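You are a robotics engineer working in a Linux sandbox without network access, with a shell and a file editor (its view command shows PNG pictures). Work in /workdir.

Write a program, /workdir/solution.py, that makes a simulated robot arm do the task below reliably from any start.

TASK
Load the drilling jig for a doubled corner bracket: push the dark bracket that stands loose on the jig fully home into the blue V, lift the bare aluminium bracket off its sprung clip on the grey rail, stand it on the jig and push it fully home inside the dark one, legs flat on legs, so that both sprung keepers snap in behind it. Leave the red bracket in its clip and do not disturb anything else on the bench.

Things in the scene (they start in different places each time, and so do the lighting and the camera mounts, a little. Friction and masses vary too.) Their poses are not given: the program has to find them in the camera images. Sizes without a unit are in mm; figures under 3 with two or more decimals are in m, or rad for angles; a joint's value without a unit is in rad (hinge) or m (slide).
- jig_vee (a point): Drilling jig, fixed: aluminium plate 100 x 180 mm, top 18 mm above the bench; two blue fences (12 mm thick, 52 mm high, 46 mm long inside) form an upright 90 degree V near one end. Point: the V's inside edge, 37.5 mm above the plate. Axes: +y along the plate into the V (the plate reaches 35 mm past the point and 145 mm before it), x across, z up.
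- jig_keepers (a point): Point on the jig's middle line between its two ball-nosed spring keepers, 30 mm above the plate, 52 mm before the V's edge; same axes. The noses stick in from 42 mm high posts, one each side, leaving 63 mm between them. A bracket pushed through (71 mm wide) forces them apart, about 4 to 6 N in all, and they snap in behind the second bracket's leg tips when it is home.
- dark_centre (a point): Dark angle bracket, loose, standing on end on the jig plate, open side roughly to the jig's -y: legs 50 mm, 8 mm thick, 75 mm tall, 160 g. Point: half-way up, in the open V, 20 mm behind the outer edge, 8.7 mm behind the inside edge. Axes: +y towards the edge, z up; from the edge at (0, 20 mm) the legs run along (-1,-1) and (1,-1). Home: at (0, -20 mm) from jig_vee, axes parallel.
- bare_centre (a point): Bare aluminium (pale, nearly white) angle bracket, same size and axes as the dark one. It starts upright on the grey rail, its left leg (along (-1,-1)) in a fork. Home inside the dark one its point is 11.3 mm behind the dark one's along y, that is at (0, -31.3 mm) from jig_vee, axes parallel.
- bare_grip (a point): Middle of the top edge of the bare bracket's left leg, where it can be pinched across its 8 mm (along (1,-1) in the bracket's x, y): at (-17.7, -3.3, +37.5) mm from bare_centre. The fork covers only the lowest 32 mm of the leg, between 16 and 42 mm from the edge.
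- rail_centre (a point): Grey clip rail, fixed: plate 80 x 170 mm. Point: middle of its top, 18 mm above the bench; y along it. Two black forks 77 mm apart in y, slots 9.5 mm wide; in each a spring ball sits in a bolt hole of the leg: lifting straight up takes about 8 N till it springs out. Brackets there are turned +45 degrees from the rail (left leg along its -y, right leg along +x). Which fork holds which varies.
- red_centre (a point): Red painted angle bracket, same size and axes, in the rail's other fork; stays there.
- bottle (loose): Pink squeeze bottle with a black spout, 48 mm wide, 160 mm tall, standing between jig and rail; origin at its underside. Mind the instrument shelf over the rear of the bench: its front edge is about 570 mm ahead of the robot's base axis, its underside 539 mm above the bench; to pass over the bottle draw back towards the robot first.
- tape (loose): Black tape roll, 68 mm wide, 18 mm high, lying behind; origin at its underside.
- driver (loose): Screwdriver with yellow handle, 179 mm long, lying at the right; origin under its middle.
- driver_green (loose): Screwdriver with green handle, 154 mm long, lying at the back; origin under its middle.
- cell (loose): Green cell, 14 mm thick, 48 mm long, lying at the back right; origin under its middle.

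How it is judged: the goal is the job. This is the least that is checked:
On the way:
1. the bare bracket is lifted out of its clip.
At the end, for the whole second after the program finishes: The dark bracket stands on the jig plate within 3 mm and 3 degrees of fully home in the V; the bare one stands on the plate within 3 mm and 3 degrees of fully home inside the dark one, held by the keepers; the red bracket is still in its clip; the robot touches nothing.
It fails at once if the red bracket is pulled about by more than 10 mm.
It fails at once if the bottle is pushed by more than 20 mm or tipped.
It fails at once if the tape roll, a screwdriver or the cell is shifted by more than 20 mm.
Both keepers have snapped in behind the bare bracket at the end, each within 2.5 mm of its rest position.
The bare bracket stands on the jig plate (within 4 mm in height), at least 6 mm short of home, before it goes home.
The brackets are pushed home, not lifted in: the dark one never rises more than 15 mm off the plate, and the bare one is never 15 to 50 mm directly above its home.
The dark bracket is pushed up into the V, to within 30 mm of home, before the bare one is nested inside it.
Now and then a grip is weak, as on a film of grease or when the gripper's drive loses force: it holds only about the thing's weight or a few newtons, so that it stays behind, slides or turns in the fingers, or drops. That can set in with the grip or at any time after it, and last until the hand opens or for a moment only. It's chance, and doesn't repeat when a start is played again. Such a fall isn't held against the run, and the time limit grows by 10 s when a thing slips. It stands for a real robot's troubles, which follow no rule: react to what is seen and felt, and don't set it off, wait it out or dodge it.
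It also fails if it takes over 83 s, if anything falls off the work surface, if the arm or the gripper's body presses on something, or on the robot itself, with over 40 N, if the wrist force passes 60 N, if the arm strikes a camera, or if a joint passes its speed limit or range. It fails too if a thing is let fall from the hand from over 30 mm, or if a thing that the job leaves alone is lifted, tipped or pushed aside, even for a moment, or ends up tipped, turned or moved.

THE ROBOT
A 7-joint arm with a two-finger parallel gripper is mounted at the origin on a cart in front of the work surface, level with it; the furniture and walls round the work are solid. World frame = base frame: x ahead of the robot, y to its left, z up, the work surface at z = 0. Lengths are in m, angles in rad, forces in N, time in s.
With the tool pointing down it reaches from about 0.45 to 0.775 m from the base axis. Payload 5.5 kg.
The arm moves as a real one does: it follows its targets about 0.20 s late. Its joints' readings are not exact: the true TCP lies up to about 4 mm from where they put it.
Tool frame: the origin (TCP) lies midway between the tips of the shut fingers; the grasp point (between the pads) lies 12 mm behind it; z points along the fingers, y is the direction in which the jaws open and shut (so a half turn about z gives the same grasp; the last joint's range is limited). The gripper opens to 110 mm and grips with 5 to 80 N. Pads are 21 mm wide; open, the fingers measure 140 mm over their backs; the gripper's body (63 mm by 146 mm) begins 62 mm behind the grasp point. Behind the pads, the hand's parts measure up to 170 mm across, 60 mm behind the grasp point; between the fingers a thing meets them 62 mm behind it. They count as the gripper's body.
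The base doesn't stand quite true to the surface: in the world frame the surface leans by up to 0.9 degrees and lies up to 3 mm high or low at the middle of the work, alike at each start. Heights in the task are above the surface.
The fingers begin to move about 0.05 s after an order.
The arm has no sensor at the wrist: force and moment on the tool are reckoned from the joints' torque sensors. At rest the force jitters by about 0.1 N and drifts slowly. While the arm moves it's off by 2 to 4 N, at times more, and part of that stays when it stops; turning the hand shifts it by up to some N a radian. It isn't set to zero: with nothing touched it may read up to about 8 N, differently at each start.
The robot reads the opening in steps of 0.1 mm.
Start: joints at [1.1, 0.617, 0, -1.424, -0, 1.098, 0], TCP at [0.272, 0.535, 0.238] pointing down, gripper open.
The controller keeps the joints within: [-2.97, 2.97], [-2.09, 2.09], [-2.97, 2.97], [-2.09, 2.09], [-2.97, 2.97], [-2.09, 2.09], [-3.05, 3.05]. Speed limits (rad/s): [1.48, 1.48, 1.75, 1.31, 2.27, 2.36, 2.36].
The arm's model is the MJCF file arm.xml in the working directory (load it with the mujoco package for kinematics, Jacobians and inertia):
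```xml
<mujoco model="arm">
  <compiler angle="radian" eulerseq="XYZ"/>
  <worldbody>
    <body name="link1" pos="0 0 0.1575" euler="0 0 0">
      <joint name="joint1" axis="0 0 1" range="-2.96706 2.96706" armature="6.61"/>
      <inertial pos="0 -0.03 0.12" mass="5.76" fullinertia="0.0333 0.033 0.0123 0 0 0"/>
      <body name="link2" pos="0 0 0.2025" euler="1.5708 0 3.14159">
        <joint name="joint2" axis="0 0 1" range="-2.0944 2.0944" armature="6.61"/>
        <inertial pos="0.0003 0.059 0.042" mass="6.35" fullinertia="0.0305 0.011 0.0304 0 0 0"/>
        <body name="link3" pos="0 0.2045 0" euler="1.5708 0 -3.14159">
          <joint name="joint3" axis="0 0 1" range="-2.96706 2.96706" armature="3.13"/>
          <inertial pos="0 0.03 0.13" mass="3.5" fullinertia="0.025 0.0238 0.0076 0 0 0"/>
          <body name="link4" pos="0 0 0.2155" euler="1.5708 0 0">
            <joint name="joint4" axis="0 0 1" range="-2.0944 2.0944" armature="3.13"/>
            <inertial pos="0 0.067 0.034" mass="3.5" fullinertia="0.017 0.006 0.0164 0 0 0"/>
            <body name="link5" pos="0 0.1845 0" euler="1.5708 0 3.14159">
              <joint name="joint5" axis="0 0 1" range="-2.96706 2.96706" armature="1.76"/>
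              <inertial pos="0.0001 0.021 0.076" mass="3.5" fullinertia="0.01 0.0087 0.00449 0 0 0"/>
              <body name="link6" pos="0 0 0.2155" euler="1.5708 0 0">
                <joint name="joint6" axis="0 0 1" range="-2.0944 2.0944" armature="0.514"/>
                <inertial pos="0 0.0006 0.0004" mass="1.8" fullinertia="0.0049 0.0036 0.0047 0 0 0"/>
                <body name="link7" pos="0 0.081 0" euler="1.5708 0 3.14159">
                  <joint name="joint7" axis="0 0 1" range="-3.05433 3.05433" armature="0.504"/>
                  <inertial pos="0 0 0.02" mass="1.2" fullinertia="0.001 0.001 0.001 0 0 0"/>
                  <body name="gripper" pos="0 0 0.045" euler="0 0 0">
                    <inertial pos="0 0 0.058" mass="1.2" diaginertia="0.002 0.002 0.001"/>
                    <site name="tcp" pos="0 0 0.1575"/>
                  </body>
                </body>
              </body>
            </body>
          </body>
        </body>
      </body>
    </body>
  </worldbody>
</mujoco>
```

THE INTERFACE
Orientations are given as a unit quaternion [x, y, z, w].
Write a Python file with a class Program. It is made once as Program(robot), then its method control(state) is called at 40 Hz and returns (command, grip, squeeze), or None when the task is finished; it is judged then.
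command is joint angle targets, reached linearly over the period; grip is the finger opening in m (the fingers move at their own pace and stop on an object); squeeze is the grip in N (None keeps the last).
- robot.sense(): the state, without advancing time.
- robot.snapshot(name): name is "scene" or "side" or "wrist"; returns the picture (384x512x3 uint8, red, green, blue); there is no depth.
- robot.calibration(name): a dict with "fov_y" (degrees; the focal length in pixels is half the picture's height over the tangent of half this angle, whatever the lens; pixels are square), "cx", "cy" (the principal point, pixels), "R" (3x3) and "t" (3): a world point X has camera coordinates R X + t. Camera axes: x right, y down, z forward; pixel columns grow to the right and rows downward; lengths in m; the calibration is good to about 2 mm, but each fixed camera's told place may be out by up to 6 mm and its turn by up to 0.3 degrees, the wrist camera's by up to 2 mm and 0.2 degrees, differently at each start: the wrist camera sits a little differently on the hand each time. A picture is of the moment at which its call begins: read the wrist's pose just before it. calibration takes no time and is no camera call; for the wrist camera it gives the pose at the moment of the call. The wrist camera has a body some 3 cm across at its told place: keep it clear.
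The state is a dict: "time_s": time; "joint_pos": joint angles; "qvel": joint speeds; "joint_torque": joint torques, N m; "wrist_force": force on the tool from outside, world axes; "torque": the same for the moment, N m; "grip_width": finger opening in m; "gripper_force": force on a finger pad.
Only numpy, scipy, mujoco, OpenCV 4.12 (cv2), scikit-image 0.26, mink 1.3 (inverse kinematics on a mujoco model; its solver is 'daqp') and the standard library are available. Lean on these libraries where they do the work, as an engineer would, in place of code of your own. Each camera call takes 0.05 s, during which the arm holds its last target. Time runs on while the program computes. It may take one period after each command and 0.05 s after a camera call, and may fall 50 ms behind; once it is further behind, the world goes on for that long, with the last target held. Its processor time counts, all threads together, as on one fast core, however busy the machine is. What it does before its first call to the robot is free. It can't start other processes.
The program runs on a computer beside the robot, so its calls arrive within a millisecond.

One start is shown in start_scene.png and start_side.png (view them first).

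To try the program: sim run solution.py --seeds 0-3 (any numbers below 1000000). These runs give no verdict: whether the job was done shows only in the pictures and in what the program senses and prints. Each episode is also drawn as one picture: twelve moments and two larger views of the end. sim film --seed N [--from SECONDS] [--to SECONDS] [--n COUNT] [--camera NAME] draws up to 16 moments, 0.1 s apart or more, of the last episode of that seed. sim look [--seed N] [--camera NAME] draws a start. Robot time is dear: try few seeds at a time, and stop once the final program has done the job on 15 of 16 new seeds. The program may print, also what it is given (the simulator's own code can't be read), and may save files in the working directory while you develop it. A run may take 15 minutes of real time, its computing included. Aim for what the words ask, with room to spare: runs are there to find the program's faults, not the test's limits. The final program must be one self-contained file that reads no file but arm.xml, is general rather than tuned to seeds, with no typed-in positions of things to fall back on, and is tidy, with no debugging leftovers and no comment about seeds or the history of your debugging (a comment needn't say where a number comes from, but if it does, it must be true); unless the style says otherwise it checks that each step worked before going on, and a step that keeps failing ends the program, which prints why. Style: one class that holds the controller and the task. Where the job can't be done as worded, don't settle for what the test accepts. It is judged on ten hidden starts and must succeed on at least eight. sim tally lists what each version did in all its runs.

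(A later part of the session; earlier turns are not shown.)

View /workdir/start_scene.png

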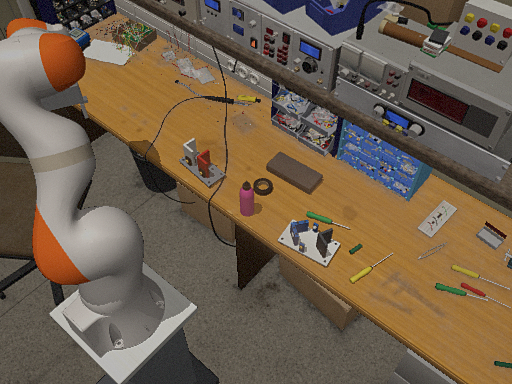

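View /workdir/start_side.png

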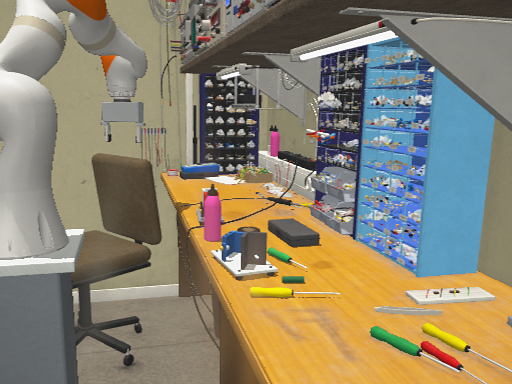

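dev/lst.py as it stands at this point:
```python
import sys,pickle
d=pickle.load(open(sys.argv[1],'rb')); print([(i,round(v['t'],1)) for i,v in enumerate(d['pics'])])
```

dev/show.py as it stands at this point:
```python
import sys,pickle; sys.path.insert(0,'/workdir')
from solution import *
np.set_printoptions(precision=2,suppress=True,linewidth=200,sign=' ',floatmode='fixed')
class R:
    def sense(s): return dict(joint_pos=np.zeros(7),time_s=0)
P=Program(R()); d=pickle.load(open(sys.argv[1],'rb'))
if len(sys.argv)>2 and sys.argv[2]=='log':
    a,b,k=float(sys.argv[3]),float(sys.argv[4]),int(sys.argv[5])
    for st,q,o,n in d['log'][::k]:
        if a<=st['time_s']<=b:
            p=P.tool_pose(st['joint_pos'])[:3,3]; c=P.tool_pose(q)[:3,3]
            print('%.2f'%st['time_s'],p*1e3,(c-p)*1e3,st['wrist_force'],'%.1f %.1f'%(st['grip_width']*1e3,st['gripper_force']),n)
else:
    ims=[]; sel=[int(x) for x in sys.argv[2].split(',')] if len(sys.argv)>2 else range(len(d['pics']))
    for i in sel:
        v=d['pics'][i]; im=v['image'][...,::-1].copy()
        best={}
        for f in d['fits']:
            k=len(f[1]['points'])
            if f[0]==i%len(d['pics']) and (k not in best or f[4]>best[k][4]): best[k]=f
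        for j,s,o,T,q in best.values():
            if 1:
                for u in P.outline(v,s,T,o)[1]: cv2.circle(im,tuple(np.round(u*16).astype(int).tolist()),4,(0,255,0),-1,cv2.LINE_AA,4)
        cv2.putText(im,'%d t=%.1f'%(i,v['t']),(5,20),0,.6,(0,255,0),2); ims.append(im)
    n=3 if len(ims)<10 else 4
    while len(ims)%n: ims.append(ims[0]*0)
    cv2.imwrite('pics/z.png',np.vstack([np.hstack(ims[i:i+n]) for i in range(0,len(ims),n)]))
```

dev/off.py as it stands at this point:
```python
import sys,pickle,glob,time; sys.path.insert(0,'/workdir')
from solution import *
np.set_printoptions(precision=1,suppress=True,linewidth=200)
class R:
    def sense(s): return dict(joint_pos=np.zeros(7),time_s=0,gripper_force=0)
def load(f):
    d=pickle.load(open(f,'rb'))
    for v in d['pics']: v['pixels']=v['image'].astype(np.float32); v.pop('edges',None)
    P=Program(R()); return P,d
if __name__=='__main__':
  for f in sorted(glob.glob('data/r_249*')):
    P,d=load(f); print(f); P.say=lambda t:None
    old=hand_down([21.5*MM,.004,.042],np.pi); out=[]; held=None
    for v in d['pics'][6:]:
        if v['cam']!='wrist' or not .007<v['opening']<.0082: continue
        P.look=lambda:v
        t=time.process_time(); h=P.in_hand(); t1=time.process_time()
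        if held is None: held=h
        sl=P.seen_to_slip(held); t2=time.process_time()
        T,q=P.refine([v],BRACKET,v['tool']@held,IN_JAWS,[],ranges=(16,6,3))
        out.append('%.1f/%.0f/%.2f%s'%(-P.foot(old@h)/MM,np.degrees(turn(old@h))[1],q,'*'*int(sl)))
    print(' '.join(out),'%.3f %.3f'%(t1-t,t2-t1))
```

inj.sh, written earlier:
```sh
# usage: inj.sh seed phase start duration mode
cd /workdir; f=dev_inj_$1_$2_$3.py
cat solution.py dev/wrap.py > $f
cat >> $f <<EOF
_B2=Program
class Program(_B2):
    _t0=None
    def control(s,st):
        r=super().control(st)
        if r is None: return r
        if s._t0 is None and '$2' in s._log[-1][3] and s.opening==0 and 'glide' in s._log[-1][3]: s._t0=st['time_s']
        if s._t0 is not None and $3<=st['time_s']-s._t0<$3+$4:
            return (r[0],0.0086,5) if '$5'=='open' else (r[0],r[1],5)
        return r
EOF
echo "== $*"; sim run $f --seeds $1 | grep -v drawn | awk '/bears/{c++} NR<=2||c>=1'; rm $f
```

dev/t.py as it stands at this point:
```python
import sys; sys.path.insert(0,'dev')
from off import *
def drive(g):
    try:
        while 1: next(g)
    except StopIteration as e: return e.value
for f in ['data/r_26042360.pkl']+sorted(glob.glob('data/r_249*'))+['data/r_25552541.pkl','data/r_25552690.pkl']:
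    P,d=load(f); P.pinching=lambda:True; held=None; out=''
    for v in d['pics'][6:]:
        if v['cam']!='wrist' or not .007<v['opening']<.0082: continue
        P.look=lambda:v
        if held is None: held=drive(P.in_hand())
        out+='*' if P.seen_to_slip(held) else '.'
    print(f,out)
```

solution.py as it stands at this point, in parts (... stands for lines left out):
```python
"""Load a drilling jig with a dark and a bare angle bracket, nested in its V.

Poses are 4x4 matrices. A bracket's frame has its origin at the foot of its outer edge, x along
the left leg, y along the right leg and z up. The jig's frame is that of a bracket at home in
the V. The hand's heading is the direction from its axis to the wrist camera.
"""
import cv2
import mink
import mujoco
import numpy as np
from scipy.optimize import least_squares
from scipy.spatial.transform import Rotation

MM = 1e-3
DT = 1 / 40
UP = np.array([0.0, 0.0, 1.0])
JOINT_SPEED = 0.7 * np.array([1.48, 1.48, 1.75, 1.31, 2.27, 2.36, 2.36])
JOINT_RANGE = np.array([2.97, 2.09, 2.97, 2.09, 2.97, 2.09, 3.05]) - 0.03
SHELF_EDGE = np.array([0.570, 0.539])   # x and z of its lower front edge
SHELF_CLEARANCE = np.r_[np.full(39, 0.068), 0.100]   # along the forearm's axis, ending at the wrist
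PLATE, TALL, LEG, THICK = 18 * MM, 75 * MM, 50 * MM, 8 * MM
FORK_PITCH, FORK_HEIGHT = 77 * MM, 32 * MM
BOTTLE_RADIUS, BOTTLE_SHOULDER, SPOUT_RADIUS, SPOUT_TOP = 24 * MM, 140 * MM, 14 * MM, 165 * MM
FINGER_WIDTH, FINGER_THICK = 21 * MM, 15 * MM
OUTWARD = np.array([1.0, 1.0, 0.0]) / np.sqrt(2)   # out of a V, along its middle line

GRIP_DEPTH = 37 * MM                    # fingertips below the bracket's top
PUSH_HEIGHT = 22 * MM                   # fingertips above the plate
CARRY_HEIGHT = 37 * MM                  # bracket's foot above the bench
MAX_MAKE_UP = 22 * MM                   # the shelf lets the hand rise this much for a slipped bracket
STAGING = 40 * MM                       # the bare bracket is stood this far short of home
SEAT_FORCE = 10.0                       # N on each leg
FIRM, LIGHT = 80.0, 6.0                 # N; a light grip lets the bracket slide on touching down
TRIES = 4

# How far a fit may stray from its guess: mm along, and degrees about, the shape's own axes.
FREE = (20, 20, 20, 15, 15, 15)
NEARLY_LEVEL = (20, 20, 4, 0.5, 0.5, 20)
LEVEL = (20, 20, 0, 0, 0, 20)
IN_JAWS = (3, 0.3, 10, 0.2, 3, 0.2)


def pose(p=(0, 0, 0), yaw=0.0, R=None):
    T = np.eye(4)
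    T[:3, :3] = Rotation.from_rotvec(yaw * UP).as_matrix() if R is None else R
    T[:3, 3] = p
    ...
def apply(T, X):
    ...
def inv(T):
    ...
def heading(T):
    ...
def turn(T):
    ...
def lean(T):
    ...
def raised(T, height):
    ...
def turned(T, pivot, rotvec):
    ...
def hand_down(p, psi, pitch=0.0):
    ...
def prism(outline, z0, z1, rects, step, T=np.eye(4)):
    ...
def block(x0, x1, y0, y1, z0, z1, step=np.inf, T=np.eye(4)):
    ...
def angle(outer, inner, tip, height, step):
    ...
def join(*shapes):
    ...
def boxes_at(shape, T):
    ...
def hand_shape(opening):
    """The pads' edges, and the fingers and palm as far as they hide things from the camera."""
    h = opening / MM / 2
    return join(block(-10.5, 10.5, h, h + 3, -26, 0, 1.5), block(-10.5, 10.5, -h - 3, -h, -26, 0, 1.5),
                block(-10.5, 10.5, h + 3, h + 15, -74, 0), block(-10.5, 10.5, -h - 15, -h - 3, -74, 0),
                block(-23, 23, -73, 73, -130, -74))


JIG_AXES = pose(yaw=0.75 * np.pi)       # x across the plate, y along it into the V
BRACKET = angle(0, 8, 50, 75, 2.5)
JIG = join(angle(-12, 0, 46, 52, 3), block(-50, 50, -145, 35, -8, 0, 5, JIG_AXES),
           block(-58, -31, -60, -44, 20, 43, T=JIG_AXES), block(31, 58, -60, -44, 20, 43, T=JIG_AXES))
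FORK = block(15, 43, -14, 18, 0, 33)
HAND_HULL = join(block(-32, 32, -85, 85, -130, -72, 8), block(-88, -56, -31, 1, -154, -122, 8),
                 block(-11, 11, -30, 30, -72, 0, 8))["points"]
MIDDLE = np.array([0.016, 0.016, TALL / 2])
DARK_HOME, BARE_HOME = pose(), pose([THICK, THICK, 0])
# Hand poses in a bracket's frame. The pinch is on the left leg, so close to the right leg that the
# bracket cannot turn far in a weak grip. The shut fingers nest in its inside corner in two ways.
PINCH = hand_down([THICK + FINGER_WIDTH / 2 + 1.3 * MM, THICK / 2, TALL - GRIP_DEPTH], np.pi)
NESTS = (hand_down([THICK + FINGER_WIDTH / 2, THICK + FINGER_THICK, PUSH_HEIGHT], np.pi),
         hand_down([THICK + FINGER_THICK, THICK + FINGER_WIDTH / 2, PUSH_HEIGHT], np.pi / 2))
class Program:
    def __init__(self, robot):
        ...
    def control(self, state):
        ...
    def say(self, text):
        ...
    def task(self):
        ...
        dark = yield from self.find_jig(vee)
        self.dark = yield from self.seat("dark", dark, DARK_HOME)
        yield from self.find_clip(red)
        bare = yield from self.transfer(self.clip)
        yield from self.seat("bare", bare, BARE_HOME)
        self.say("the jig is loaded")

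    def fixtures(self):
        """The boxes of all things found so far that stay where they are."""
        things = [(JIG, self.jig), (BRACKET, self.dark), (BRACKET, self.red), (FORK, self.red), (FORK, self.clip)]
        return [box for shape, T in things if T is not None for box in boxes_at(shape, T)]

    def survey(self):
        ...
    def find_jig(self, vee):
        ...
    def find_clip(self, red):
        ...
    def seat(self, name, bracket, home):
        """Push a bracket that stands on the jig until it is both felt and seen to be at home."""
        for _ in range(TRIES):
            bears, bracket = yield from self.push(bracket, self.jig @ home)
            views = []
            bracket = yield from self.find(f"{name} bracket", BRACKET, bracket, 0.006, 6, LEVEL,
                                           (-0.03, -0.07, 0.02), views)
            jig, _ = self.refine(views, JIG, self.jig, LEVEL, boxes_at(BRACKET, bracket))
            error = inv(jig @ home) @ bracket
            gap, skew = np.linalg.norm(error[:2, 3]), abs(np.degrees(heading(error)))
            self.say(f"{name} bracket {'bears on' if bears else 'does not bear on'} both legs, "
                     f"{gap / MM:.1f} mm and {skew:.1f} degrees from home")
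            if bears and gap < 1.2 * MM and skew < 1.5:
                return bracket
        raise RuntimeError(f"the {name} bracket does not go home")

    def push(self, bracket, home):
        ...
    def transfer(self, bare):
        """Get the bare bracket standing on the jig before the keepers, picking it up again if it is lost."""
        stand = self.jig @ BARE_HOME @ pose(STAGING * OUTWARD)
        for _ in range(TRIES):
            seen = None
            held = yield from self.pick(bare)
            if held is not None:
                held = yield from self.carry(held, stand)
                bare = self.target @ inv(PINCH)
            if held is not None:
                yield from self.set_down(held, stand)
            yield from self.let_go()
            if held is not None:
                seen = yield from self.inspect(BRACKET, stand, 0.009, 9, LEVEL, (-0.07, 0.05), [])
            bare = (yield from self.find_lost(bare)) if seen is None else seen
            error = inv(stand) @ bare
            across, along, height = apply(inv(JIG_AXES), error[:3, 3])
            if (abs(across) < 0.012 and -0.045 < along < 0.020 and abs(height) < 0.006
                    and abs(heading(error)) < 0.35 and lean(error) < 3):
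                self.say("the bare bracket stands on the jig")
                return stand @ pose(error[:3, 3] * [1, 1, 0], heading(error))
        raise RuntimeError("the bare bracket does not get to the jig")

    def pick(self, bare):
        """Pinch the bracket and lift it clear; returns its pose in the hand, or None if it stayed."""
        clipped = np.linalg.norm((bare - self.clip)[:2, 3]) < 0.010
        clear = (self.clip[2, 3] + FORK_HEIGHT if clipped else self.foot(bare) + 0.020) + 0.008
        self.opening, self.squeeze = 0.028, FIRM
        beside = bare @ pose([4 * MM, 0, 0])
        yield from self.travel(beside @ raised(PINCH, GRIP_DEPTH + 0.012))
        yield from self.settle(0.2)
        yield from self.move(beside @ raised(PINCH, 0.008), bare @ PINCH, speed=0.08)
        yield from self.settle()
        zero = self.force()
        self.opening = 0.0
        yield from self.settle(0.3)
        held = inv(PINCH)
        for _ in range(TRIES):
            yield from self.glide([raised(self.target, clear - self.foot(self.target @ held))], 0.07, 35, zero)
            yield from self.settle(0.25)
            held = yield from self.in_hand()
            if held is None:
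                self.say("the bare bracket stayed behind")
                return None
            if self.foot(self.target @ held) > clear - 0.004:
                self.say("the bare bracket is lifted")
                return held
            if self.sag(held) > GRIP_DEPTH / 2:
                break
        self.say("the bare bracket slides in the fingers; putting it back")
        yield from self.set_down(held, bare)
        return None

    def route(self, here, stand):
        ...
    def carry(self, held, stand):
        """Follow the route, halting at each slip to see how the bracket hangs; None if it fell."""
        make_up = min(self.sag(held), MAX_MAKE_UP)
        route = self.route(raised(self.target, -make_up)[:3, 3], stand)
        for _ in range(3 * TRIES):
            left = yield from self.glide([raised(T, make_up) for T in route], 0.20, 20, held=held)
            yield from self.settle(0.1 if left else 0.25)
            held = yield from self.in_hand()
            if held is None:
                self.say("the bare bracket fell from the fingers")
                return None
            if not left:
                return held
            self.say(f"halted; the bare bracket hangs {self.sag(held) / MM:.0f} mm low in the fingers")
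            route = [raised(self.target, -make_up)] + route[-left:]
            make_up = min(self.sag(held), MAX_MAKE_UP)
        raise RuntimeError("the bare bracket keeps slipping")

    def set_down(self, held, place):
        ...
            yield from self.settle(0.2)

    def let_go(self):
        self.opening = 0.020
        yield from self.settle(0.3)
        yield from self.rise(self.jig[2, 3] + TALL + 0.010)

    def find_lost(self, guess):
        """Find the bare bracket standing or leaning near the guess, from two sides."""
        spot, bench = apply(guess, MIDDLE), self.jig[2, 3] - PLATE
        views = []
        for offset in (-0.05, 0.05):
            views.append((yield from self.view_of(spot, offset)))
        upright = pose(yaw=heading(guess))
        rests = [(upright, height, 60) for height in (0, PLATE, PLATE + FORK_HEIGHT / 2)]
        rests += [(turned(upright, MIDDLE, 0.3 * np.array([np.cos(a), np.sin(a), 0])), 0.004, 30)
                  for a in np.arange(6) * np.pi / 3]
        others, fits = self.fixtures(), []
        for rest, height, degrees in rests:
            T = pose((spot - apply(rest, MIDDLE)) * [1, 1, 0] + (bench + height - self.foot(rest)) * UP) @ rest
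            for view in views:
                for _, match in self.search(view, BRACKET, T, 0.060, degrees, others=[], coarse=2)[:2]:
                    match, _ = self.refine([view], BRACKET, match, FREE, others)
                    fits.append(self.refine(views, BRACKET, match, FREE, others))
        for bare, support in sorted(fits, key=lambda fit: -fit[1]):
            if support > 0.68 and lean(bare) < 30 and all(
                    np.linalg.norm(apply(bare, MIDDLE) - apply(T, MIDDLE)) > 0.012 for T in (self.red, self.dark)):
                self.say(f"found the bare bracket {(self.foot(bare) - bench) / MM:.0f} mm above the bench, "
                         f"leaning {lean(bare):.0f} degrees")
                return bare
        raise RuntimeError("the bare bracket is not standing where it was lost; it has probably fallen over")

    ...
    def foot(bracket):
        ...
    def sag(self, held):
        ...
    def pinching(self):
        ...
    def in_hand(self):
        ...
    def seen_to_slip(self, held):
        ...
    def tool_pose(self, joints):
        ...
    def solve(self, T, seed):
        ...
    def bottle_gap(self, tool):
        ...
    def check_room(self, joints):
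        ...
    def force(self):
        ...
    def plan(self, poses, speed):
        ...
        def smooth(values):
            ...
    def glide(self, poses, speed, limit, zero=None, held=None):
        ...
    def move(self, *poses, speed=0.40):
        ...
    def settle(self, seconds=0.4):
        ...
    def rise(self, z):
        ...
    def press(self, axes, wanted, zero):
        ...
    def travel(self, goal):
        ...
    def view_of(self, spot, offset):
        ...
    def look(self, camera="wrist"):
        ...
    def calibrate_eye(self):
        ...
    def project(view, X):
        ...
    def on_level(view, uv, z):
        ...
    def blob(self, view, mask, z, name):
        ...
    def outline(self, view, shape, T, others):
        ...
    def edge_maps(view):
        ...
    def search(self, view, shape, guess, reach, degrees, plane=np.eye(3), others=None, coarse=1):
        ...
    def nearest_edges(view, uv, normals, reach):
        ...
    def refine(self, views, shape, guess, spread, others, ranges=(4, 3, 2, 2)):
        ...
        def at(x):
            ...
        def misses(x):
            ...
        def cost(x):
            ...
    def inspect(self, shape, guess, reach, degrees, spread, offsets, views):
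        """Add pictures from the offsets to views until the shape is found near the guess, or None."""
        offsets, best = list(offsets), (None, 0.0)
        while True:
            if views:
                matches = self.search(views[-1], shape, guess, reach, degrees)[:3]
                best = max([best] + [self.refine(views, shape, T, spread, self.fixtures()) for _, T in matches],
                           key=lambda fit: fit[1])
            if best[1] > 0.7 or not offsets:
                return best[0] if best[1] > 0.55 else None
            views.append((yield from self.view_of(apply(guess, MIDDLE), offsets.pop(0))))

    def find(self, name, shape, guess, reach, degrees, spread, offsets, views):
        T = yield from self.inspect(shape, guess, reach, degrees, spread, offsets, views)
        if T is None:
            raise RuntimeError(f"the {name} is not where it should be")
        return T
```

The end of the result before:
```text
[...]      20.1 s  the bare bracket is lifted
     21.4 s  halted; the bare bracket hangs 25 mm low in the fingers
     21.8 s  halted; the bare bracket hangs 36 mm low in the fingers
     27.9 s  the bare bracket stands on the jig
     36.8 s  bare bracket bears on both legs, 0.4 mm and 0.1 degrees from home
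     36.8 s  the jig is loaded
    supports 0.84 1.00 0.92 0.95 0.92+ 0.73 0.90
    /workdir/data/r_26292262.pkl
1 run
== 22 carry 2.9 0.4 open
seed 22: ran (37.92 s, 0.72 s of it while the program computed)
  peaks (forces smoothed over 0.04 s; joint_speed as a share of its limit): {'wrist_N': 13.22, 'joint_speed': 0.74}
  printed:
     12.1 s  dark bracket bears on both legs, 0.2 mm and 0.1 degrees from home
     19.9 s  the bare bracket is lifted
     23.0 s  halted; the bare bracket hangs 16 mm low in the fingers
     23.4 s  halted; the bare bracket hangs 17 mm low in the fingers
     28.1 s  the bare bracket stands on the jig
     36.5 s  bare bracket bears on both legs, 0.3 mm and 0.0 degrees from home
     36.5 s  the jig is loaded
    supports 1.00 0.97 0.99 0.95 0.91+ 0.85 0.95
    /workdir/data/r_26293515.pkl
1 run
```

```bash
cd /workdir; python dev/lst.py data/r_26320753.pkl; python dev/show.py data/r_26320753.pkl log 30.8 33.6 2;python dev/show.py data/r_26320753.pkl log 41.6 43.4 2;  python dev/show.py data/r_26320753.pkl 16,17,18,19,20,21,22,23,24; cat > dev/t.py <<'E'
import sys; sys.path.insert(0,'dev')
from off import *
P,d=load('data/r_26320753.pkl')
for i,s,o,T,q in d['fits']:
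    v=d['pics'][i]
    if 32<v['t']<33 or 43<v['t']<43.5 or 53<v['t']<53.8: e=PINCH@inv(v['tool'])@T; print(i,e[:3,3]*1e3,np.degrees(turn(e)),round(q,2))
E
python dev/t.py
```

View /workdir/pics/z.png

```text
[(0, 0.0), (1, 0.0), (2, 3.1), (3, 13.3), (4, 15.5), (5, 16.7), (6, 21.0), (7, 21.3), (8, 21.5), (9, 21.7), (10, 21.9), (11, 22.1), (12, 22.3), (13, 22.5), (14, 22.7), (15, 23.0), (16, 25.4), (17, 26.5), (18, 32.7), (19, 35.9), (20, 37.0), (21, 43.2), (22, 46.5), (23, 47.6), (24, 53.7), (25, 54.0), (26, 54.2), (27, 54.4), (28, 54.6), (29, 54.8), (30, 55.0), (31, 55.2), (32, 55.4), (33, 55.6), (34, 55.8), (35, 56.0), (36, 56.2), (37, 56.4), (38, 56.6), (39, 56.8), (40, 57.0), (41, 57.2), (42, 57.4), (43, 57.7), (44, 60.9), (45, 69.7)]
30.82 [ 635.00  134.62   76.44] [  0.04   0.05 -17.01] [-2.28  1.07  1.78] 28.0 0.0 transfer/pick/move/glide
30.87 [ 635.02  134.64   72.66] [  0.12   0.05 -17.21] [-1.62  0.34  2.43] 28.0 0.0 transfer/pick/move/glide
30.92 [ 635.04  134.66   68.80] [  0.65   0.02 -17.21] [-2.45  0.56  2.19] 28.0 0.0 transfer/pick/move/glide
30.97 [ 635.09  134.67   64.88] [  1.86  -0.03 -16.93] [-2.13  0.79  3.02] 28.0 0.0 transfer/pick/move/glide
31.02 [ 635.24  134.66   60.97] [  3.06  -0.07 -15.87] [-1.33  0.82  2.59] 28.0 0.0 transfer/pick/move/glide
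31.07 [ 635.63  134.67   57.11] [  3.36  -0.10 -13.40] [-1.66  1.70  2.44] 28.0 0.0 transfer/pick/move/glide
31.12 [ 636.28  134.66   53.48] [  2.83  -0.10 -10.02] [-2.23  2.05  1.89] 28.0 0.0 transfer/pick/move/glide
31.17 [ 637.03  134.63   50.34] [ 2.09 -0.07 -6.88] [-2.71  1.67  1.37] 28.0 0.0 transfer/pick/settle
31.22 [ 637.67  134.60   47.95] [ 1.45 -0.04 -4.49] [-2.93  1.36  1.54] 28.0 0.0 transfer/pick/settle
31.27 [ 638.14  134.57   46.30] [ 0.97 -0.01 -2.84] [-2.95  1.27  1.49] 28.0 0.0 transfer/pick/settle
31.32 [ 638.48  134.57   45.23] [ 0.64 -0.01 -1.77] [-3.17  1.63  1.62] 28.0 0.0 transfer/pick/settle
31.37 [ 638.71  134.56   44.55] [ 0.41 -0.00 -1.10] [-2.92  1.52  2.00] 28.0 0.0 transfer/pick/settle
31.42 [ 638.85  134.56   44.13] [ 0.26 -0.00 -0.67] [-2.87  1.58  2.04] 28.0 0.0 transfer/pick/settle
31.47 [ 638.95  134.56   43.87] [ 0.16  0.00 -0.41] [-2.63  1.73  2.24] 28.0 0.0 transfer/pick/settle
31.52 [ 639.01  134.56   43.71] [ 0.10  0.00 -0.25] [-2.37  1.75  2.06] 28.0 0.0 transfer/pick/settle
31.57 [ 639.05  134.56   43.62] [ 0.06  0.00 -0.16] [-2.39  1.75  2.12] 28.0 0.0 transfer/pick/settle
31.62 [ 639.08  134.56   43.56] [ 0.04  0.00 -0.10] [-2.51  1.76  2.36] 24.9 0.0 transfer/pick/settle
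31.67 [ 639.09  134.56   43.52] [ 0.02  0.00 -0.06] [-2.42  1.72  2.37] 11.5 0.0 transfer/pick/settle
31.72 [ 639.10  134.57   43.49] [ 0.01 -0.01 -0.04] [-2.47  1.81  2.42] 7.6 80.0 transfer/pick/settle
31.77 [ 639.10  134.57   43.49] [ 0.01 -0.01 -0.03] [-2.55  1.89  2.89] 7.6 80.0 transfer/pick/settle
31.82 [ 639.11  134.57   43.49] [ 0.01 -0.01 -0.03] [-2.57  1.84  3.12] 7.6 80.0 transfer/pick/settle
31.87 [ 639.11  134.57   43.49] [ 0.01 -0.01  0.22] [-2.67  1.87  3.27] 7.6 80.0 transfer/pick/glide
31.92 [ 639.12  134.56   43.49] [ 0.00 -0.00  1.60] [-2.29  1.62  2.71] 7.9 25.3 transfer/pick/glide
31.97 [ 639.09  134.54   43.52] [ 0.04  0.02  4.36] [-2.29  1.52  1.33] 7.9 7.7 transfer/pick/glide
32.02 [ 639.06  134.54   43.82] [ 0.07  0.02  7.52] [-2.23  1.58  1.09] 8.0 6.5 transfer/pick/glide
32.07 [ 639.03  134.54   44.70] [  0.10   0.02  10.13] [-2.27  1.74  0.83] 8.0 6.4 transfer/pick/glide
32.12 [ 639.02  134.54   46.31] [  0.11   0.03  12.02] [-2.91  1.76  0.52] 8.0 6.3 transfer/pick/glide
32.17 [ 639.03  134.53   48.56] [  0.10   0.03  13.28] [-2.68  1.23 -0.48] 8.0 6.3 transfer/pick/glide
32.22 [ 639.06  134.53   51.25] [  0.07   0.04  14.08] [-2.67  1.09 -0.05] 8.0 6.3 transfer/pick/glide
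32.27 [ 639.09  134.52   54.25] [  0.04   0.04  14.33] [-2.27  1.40  0.38] 8.0 6.3 transfer/pick/glide
32.32 [ 639.11  134.52   57.43] [  0.01   0.03  13.28] [-2.53  1.79  0.61] 8.0 6.3 transfer/pick/glide
32.37 [ 639.13  134.53   60.68] [-0.02  0.03 10.73] [-2.70  1.71  0.67] 7.9 6.3 transfer/pick/glide
32.42 [ 639.16  134.54   63.75] [-0.05  0.02  7.71] [-2.58  1.30  1.09] 7.9 6.3 transfer/pick/settle
32.47 [ 639.20  134.54   66.28] [-0.08  0.02  5.17] [-2.43  1.16  0.21] 7.9 6.3 transfer/pick/settle
32.52 [ 639.20  134.54   68.12] [-0.09  0.01  3.34] [-2.58  1.48  0.52] 7.9 6.3 transfer/pick/settle
32.57 [ 639.19  134.54   69.35] [-0.07  0.02  2.11] [-2.66  1.13  0.43] 7.9 6.3 transfer/pick/settle
32.62 [ 639.17  134.54   70.14] [-0.05  0.02  1.32] [-2.34  0.77  0.39] 7.9 6.3 transfer/pick/settle
32.67 [ 639.14  134.54   70.63] [-0.03  0.02  0.83] [-1.89  0.64  0.29] 7.9 6.3 transfer/pick/in_hand
32.77 [ 639.11  134.53   71.13] [-0.00  0.02  0.33] [-1.81  0.97 -0.41] 7.9 6.0 transfer/pick/set_down/settle
32.82 [ 639.08  134.54   71.21] [ 0.03  0.01  0.25] [-2.07  1.02 -0.81] 7.9 6.0 transfer/pick/set_down/settle
32.87 [ 639.06  134.55   71.27] [ 0.05  0.01  0.19] [-2.13  0.89 -0.78] 7.9 6.0 transfer/pick/set_down/settle
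32.92 [ 639.05  134.55   71.31] [ 0.06  0.01  0.15] [-2.20  0.75 -0.75] 7.9 6.0 transfer/pick/set_down/settle
32.97 [ 639.05  134.55   71.33] [ 0.04  0.01  0.32] [-2.18  0.79 -0.89] 7.9 6.0 transfer/pick/set_down/glide
33.02 [ 639.05  134.55   71.35] [-0.06  0.01  1.30] [-2.14  0.75 -0.88] 7.9 6.0 transfer/pick/set_down/glide
33.07 [ 639.04  134.55   71.41] [-0.23 -0.01  2.90] [-2.10  0.61 -1.00] 7.9 6.0 transfer/pick/set_down/glide
33.12 [ 638.99  134.56   71.64] [-0.33 -0.02  3.38] [-1.88  0.76 -1.19] 7.9 6.0 transfer/pick/set_down/glide
33.17 [ 638.91  134.59   72.21] [-0.30 -0.05  1.74] [-2.21  1.30 -1.12] 7.9 6.0 transfer/pick/set_down/glide
33.22 [ 638.84  134.55   72.97] [-0.24 -0.01 -0.88] [-2.08  1.17 -0.57] 7.9 6.0 transfer/pick/set_down/glide
33.27 [ 638.80  134.55   73.44] [-0.20 -0.01 -2.72] [-1.87  1.30 -0.44] 7.9 6.0 transfer/pick/set_down/glide
33.32 [ 638.77  134.55   73.32] [-0.17 -0.01 -3.07] [-1.82  1.36 -0.57] 7.9 6.0 transfer/pick/set_down/glide
33.37 [ 638.69  134.55   72.71] [-0.09 -0.01 -2.49] [-1.66  1.46 -1.04] 7.9 6.0 transfer/pick/set_down/settle
33.42 [ 638.62  134.54   71.97] [-0.02 -0.00 -1.75] [-1.98  1.31 -1.28] 7.9 6.0 transfer/pick/set_down/settle
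33.47 [ 638.57  134.53   71.35] [ 0.03  0.01 -1.13] [-2.16  0.98 -1.40] 7.9 6.0 transfer/pick/set_down/settle
33.52 [ 638.58  134.55   70.97] [ 0.02 -0.01 -0.75] [-3.50  1.48  7.26] 7.9 6.0 transfer/pick/set_down/settle
33.57 [ 638.67  134.60   70.87] [-0.07 -0.06 -0.65] [-3.65  1.41  7.49] 7.9 6.0 transfer/let_go/settle
41.64 [ 635.09  134.26   57.03] [  3.36  -0.09 -13.40] [-3.21  1.98  0.47] 28.0 0.0 transfer/pick/move/glide
41.69 [ 635.74  134.26   53.39] [  2.83  -0.10 -10.02] [-2.92  2.18  0.20] 28.0 0.0 transfer/pick/move/glide
41.74 [ 636.49  134.23   50.26] [ 2.08 -0.07 -6.88] [-2.43  2.50  0.15] 28.0 0.0 transfer/pick/settle
41.79 [ 637.12  134.20   47.87] [ 1.45 -0.04 -4.49] [-2.28  2.42 -0.17] 28.0 0.0 transfer/pick/settle
41.84 [ 637.60  134.18   46.22] [ 0.97 -0.02 -2.84] [-2.28  2.30  0.23] 28.0 0.0 transfer/pick/settle
41.89 [ 637.94  134.17   45.15] [ 0.63 -0.00 -1.77] [-2.86  1.81  0.92] 28.0 0.0 transfer/pick/settle
41.94 [ 638.16  134.16   44.47] [ 0.41 -0.00 -1.10] [-2.68  1.96  1.12] 28.0 0.0 transfer/pick/settle
41.99 [ 638.31  134.16   44.05] [ 0.26  0.00 -0.68] [-2.74  1.79  1.26] 28.0 0.0 transfer/pick/settle
42.04 [ 638.41  134.16   43.79] [ 0.16 -0.00 -0.42] [-2.68  1.63  1.12] 28.0 0.0 transfer/pick/settle
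42.09 [ 638.47  134.16   43.63] [ 0.10  0.00 -0.25] [-2.76  1.65  1.34] 28.0 0.0 transfer/pick/settle
42.14 [ 638.51  134.16   43.53] [ 0.06  0.00 -0.15] [-2.59  1.63  1.31] 28.0 0.0 transfer/pick/settle
42.19 [ 638.53  134.16   43.47] [ 0.04  0.00 -0.10] [-2.72  1.62  1.36] 24.9 0.0 transfer/pick/settle
42.24 [ 638.55  134.16   43.44] [ 0.02  0.00 -0.06] [-2.65  1.64  1.34] 11.5 0.0 transfer/pick/settle
42.29 [ 638.56  134.17   43.41] [ 0.01 -0.01 -0.04] [-2.91  1.66  1.67] 7.6 80.0 transfer/pick/settle
42.34 [ 638.56  134.18   43.41] [ 0.01 -0.01 -0.03] [-2.86  1.74  2.02] 7.6 80.0 transfer/pick/settle
42.39 [ 638.56  134.18   43.41] [ 0.01 -0.01 -0.03] [-2.98  1.79  2.20] 7.6 80.0 transfer/pick/settle
42.44 [ 638.57  134.18   43.41] [ 0.00 -0.02  0.22] [-2.65  1.68  1.84] 7.8 60.0 transfer/pick/glide
42.49 [ 638.58  134.16   43.40] [ 0.00  0.01  1.60] [-2.61  1.51  1.84] 7.9 10.7 transfer/pick/glide
42.54 [ 638.54  134.15   43.44] [ 0.04  0.02  4.36] [-2.58  1.37  0.62] 8.0 5.9 transfer/pick/glide
42.59 [ 638.52  134.14   43.74] [ 0.07  0.02  7.52] [-2.56  1.36  0.15] 8.0 5.5 transfer/pick/glide
42.64 [ 638.49  134.14   44.62] [  0.10   0.03  10.13] [-2.50  1.28 -0.44] 8.0 5.4 transfer/pick/glide
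42.69 [ 638.48  134.14   46.23] [  0.11   0.03  12.02] [-2.15  0.86 -0.48] 8.0 5.4 transfer/pick/glide
42.74 [ 638.49  134.13   48.48] [  0.09   0.04  13.27] [-2.53  1.10 -0.08] 8.0 5.4 transfer/pick/glide
42.79 [ 638.52  134.13   51.17] [  0.07   0.04  14.08] [-2.85  1.04 -0.19] 8.0 5.4 transfer/pick/glide
42.84 [ 638.55  134.12   54.17] [  0.04   0.04  14.33] [-3.29  0.95 -0.33] 8.0 5.4 transfer/pick/glide
42.89 [ 638.57  134.13   57.35] [  0.01   0.04  13.27] [-3.08  1.17 -0.60] 8.0 5.4 transfer/pick/glide
42.94 [ 638.59  134.13   60.61] [-0.02  0.03 10.73] [-2.88  0.76 -0.13] 8.0 5.4 transfer/pick/glide
42.99 [ 638.62  134.14   63.67] [-0.05  0.03  7.71] [-3.03  0.43 -0.91] 7.9 5.4 transfer/pick/settle
43.04 [ 638.65  134.15   66.20] [-0.08  0.02  5.17] [-2.51  1.01 -0.00] 7.9 5.4 transfer/pick/settle
43.09 [ 638.66  134.15   68.05] [-0.09  0.02  3.33] [-2.43  0.89 -0.40] 7.9 5.4 transfer/pick/settle
43.14 [ 638.65  134.15   69.27] [-0.08  0.02  2.10] [-2.58  0.85 -0.73] 7.9 5.4 transfer/pick/settle
43.19 [ 638.62  134.14   70.06] [-0.05  0.02  1.32] [-2.84  1.04 -0.55] 7.9 5.4 transfer/pick/settle
43.24 [ 638.60  134.14   70.55] [-0.03  0.03  0.82] [-2.99  1.40 -0.52] 7.9 5.4 transfer/pick/in_hand
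43.34 [ 638.57  134.14   71.05] [-0.00  0.03  0.33] [-2.93  1.66 -1.69] 7.9 6.0 transfer/pick/set_down/settle
43.39 [ 638.54  134.15   71.13] [ 0.03  0.01  0.24] [-3.01  1.77 -1.91] 7.9 6.0 transfer/pick/set_down/settle
18 [-1.1 -0.2 -3.2] [-0.4  1.5  0. ] 0.42
18 [ -0.3  -0.  -26.8] [-0.1 -0.  -0. ] 0.94
18 [ -0.3  -0.  -26.8] [-0.1 -0.  -0. ] 0.94
18 [  3.2   0.3 -26.9] [ 0.1 -2.8  0. ] 0.77
21 [-0.6 -0.   4.4] [-0.2  1.  -0. ] 0.42
21 [ -0.2   0.1 -26.8] [ 0.  -0.1 -0.1] 0.97
21 [ -0.2   0.1 -26.8] [ 0.  -0.2 -0.1] 0.97
21 [  3.1   0.2 -26.6] [ 0.1 -2.7  0. ] 0.77
24 [-0.6  0.1  0.1] [-0.   0.1 -0. ] 0.95
24 [-0.6  0.1  0.1] [-0.   0.1 -0. ] 0.95
24 [-2.6 -0.  -0.4] [-0.1  1.8 -0.2] 0.64
24 [6.5 0.2 0.1] [-0.1 -5.3  0.2] 0.6
```

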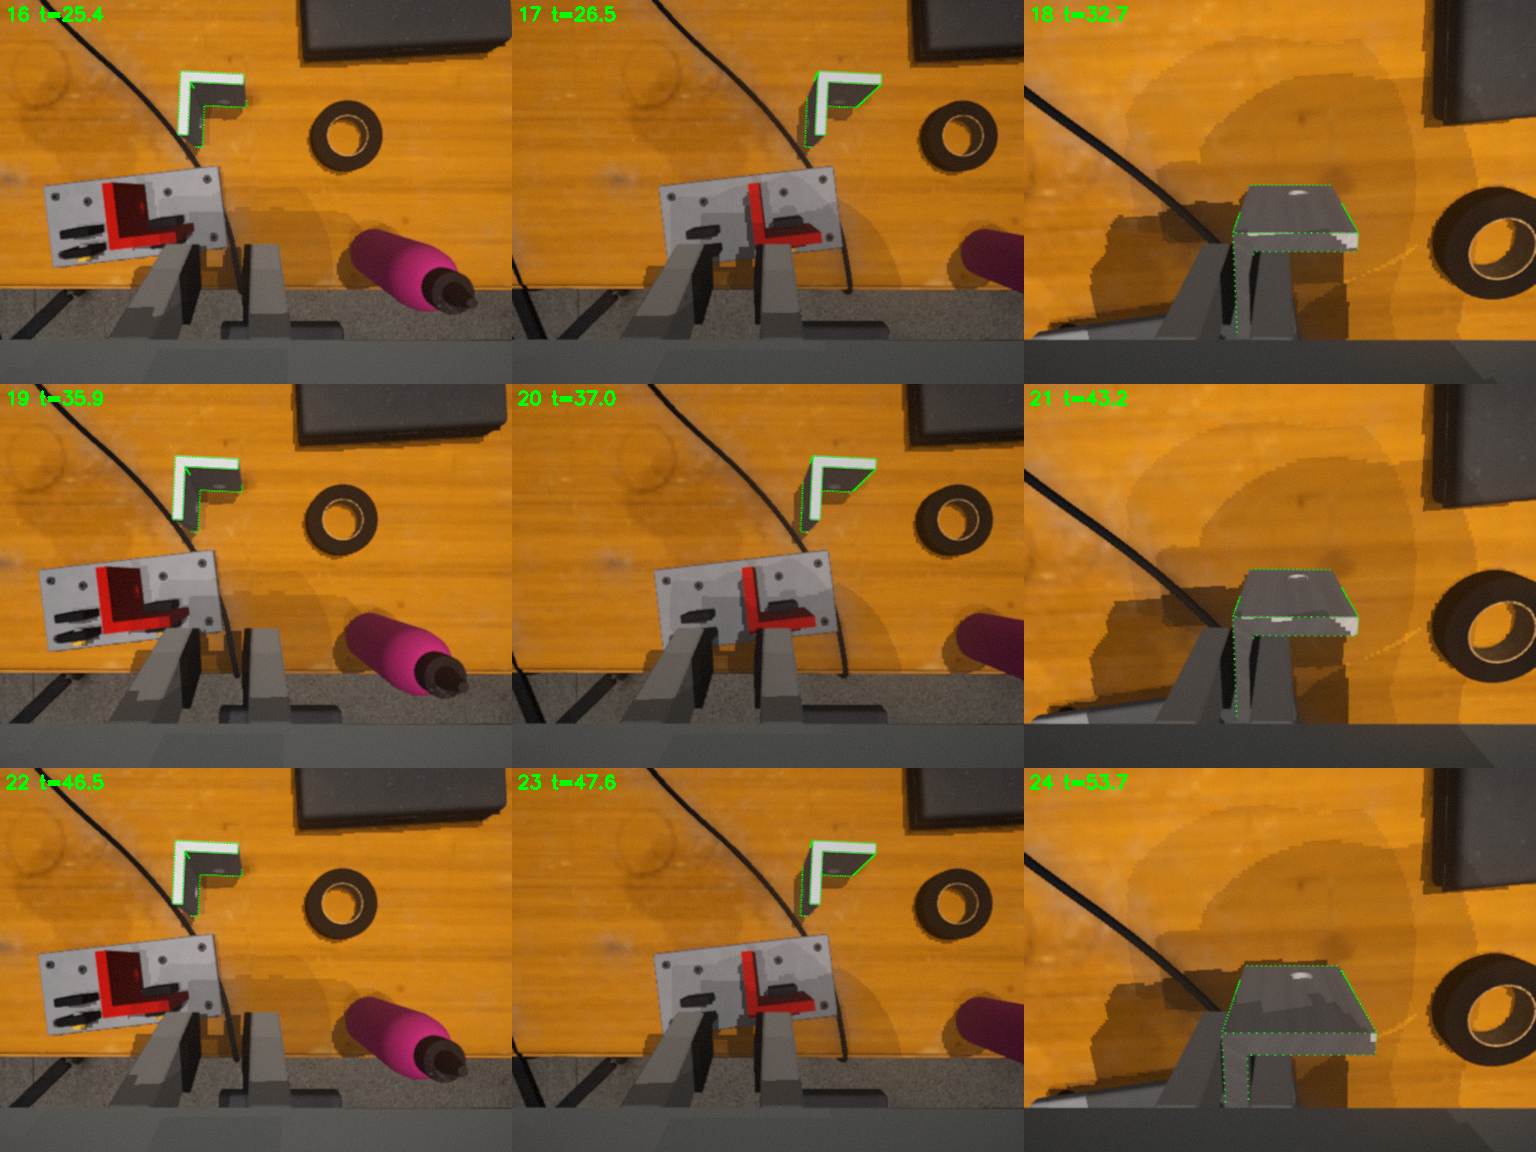

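```bash
cd /workdir; python - <<'E'
s=open('solution.py').read()
def rep(a,b):
    global s
    assert s.count(a)==1,a; s=s.replace(a,b)
a=s.index('        for _ in range(TRIES):\n            seen = None'); b=s.index('            error = inv(stand) @ bare')
s=s[:a]+'''        for _ in range(PICKS):
            bare = yield from self.try_transfer(bare, stand)
'''+s[b:]
rep('''    def pick(self, bare):''','''    def try_transfer(self, bare, stand):
        """One pick, carry and set-down; returns where the bracket is seen afterwards."""
        held = yield from self.pick(bare)
        if held is None:
            yield from self.let_go()
            return bare if self.still_at(bare) else (yield from self.find_lost(bare))
        held = yield from self.carry(held, stand)
        if held is None:
            yield from self.let_go()
            return (yield from self.find_lost(self.target @ inv(PINCH)))
        yield from self.set_down(held, stand)
        yield from self.let_go()
        seen = yield from self.inspect(BRACKET, stand, 0.009, 9, LEVEL, (-0.07, 0.05), [])
        return seen if seen is not None else (yield from self.find_lost(stand))

    def pick(self, bare):''')
rep('''    def find_lost(self, guess):''','''    def still_at(self, bare):
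        T, support = self.refine([self.look()], BRACKET, bare, UNMOVED, self.fixtures(), ranges=(3, 2))
        return support > 0.7 and np.linalg.norm(apply(T, MIDDLE) - apply(bare, MIDDLE)) < 2 * MM

    def find_lost(self, guess):''')
rep("IN_JAWS = (3","UNMOVED = (1, 1, 1, 0.5, 0.5, 0.5)\nIN_JAWS = (3")
rep("TRIES = 4\n","TRIES, PICKS, HALTS = 4, 7, 12          # most repeats of a push or lift, of a pick, and within a carry\n")
rep("range(3 * TRIES)","range(HALTS)")
rep('''SHELF_CLEARANCE = np.r_[np.full(39, 0.068), 0.100]   # along the forearm's axis, ending at the wrist''','''SHELF_CLEARANCE = np.r_[np.full(39, 0.068), 0.100]  # from points on the forearm's axis, the last the wrist''')
rep("# the shelf lets the hand rise this much for a slipped bracket","# most the hand rises, under the shelf, for a slipped bracket")
rep('''BRACKET = angle(0''','''BRACKET = angle(0''')
rep('''JIG = join(angle''','''# The fences and plate are fitted to pictures; the keepers and forks only hide edges from the camera.
JIG = join(angle''')
rep('''HAND_HULL = join(''','''# Points on the palm, the wrist camera and the fingers, for keeping clear of the bottle.
HAND_HULL = join(''')
rep("MIDDLE = np.array([0.016, 0.016, TALL / 2])","MIDDLE = np.array([0.016, 0.016, TALL / 2])     # of a bracket")
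rep('''    def fixtures(self):''','''    def fixtures(self):''')
rep('''        """Add pictures from the offsets to views until the shape is found near the guess, or None."""''','''        """Find a shape near the guess, adding pictures from the offsets to views while the fit is poor."""''')
rep('''    def find(self, name, shape, guess, reach, degrees, spread, offsets, views):
''','''    def find(self, name, shape, guess, reach, degrees, spread, offsets, views):
        """As inspect, but the program ends if the shape is not found."""
''')
rep('''the V. The hand's heading is the direction from its axis to the wrist camera.
''','''the V. The hand's heading is the direction from its axis to the wrist camera.

The scene camera gives rough places; exact poses come from fitting the parts' edges to wrist
pictures. The task is a generator that yields once per control period.
''')
open('solution.py','w').write(s)
E
cat > dev/t.py <<'E'
import sys; sys.path.insert(0,'dev')
from off import *
P,d=load('data/r_26042360.pkl')
for k in ('jig','red','dark','clip'): setattr(P,k,d['attrs'][k])
for i in (6,9):
    P.look=lambda:d['pics'][i]
    for sh in ([0,0,0],[0,0,.004],[0,0,-.01],[.003,0,0],[0,.003,0]):
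        b=P.clip@pose(sh); T,q=P.refine([P.look()],BRACKET,b,UNMOVED,P.fixtures(),ranges=(3,2)); print(i,sh,P.still_at(b),round(q,2),(apply(T,MIDDLE)-apply(b,MIDDLE))*1e3)
E
python dev/t.py; awk 'length>120' solution.py; sh dev/inj.sh 23 pick 0 1.3 open > o1 & sh dev/inj.sh 24 carry 0.8 0.5 open > o2 & wait; cat o1 o2
```

```text
6 [0, 0, 0] True 0.88 [-0.2  0.3 -0.3]
6 [0, 0, 0.004] False 0.43 [0.1 0.1 0.5]
6 [0, 0, -0.01] False 0.14 [ 0.9 -1.2  0.4]
6 [0.003, 0, 0] False 0.3 [-0.1  0.9  1.8]
6 [0, 0.003, 0] False 0.57 [ 1.3  0.4 -0.3]
9 [0, 0, 0] True 0.92 [-0.3  0.6  0.2]
9 [0, 0, 0.004] False 0.46 [-0.2  0.9  1.4]
9 [0, 0, -0.01] False 0.18 [-0.6  1.3  0.4]
9 [0.003, 0, 0] False 0.23 [-0.9  0.7  0.7]
9 [0, 0.003, 0] False 0.58 [-0.1  0.3 -0.4]
== 23 pick 0 1.3 open
seed 23: ran (41.87 s, 0.64 s of it while the program computed)
  peaks (forces smoothed over 0.04 s; joint_speed as a share of its limit): {'wrist_N': 14.09, 'joint_speed': 0.73}
  printed:
     11.6 s  dark bracket bears on both legs, 0.2 mm and 0.0 degrees from home
     19.4 s  the bare bracket stayed behind
     23.5 s  the bare bracket is lifted
     30.8 s  the bare bracket stands on the jig
     40.4 s  bare bracket bears on both legs, 0.2 mm and 0.1 degrees from home
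     40.4 s  the jig is loaded
    supports 0.86 0.97 0.99 0.95 0.78+ 0.92 0.94
    /workdir/data/r_26393730.pkl
1 run
== 24 carry 0.8 0.5 open
seed 24: ran (28.34 s, 3.09 s of it while the program computed)
  peaks (forces smoothed over 0.04 s; joint_speed as a share of its limit): {'wrist_N': 11.44, 'joint_speed': 0.71}
  printed:
     12.1 s  dark bracket bears on both legs, 0.1 mm and 0.0 degrees from home
     19.6 s  the bare bracket is lifted
     20.9 s  the bare bracket fell from the fingers
    Stopped at 24.4 s: the bare bracket is not standing where it was lost; it has probably fallen over
    supports 0.91 0.97 0.98 0.96 0.91+
    /workdir/data/r_26382897.pkl
1 run
```

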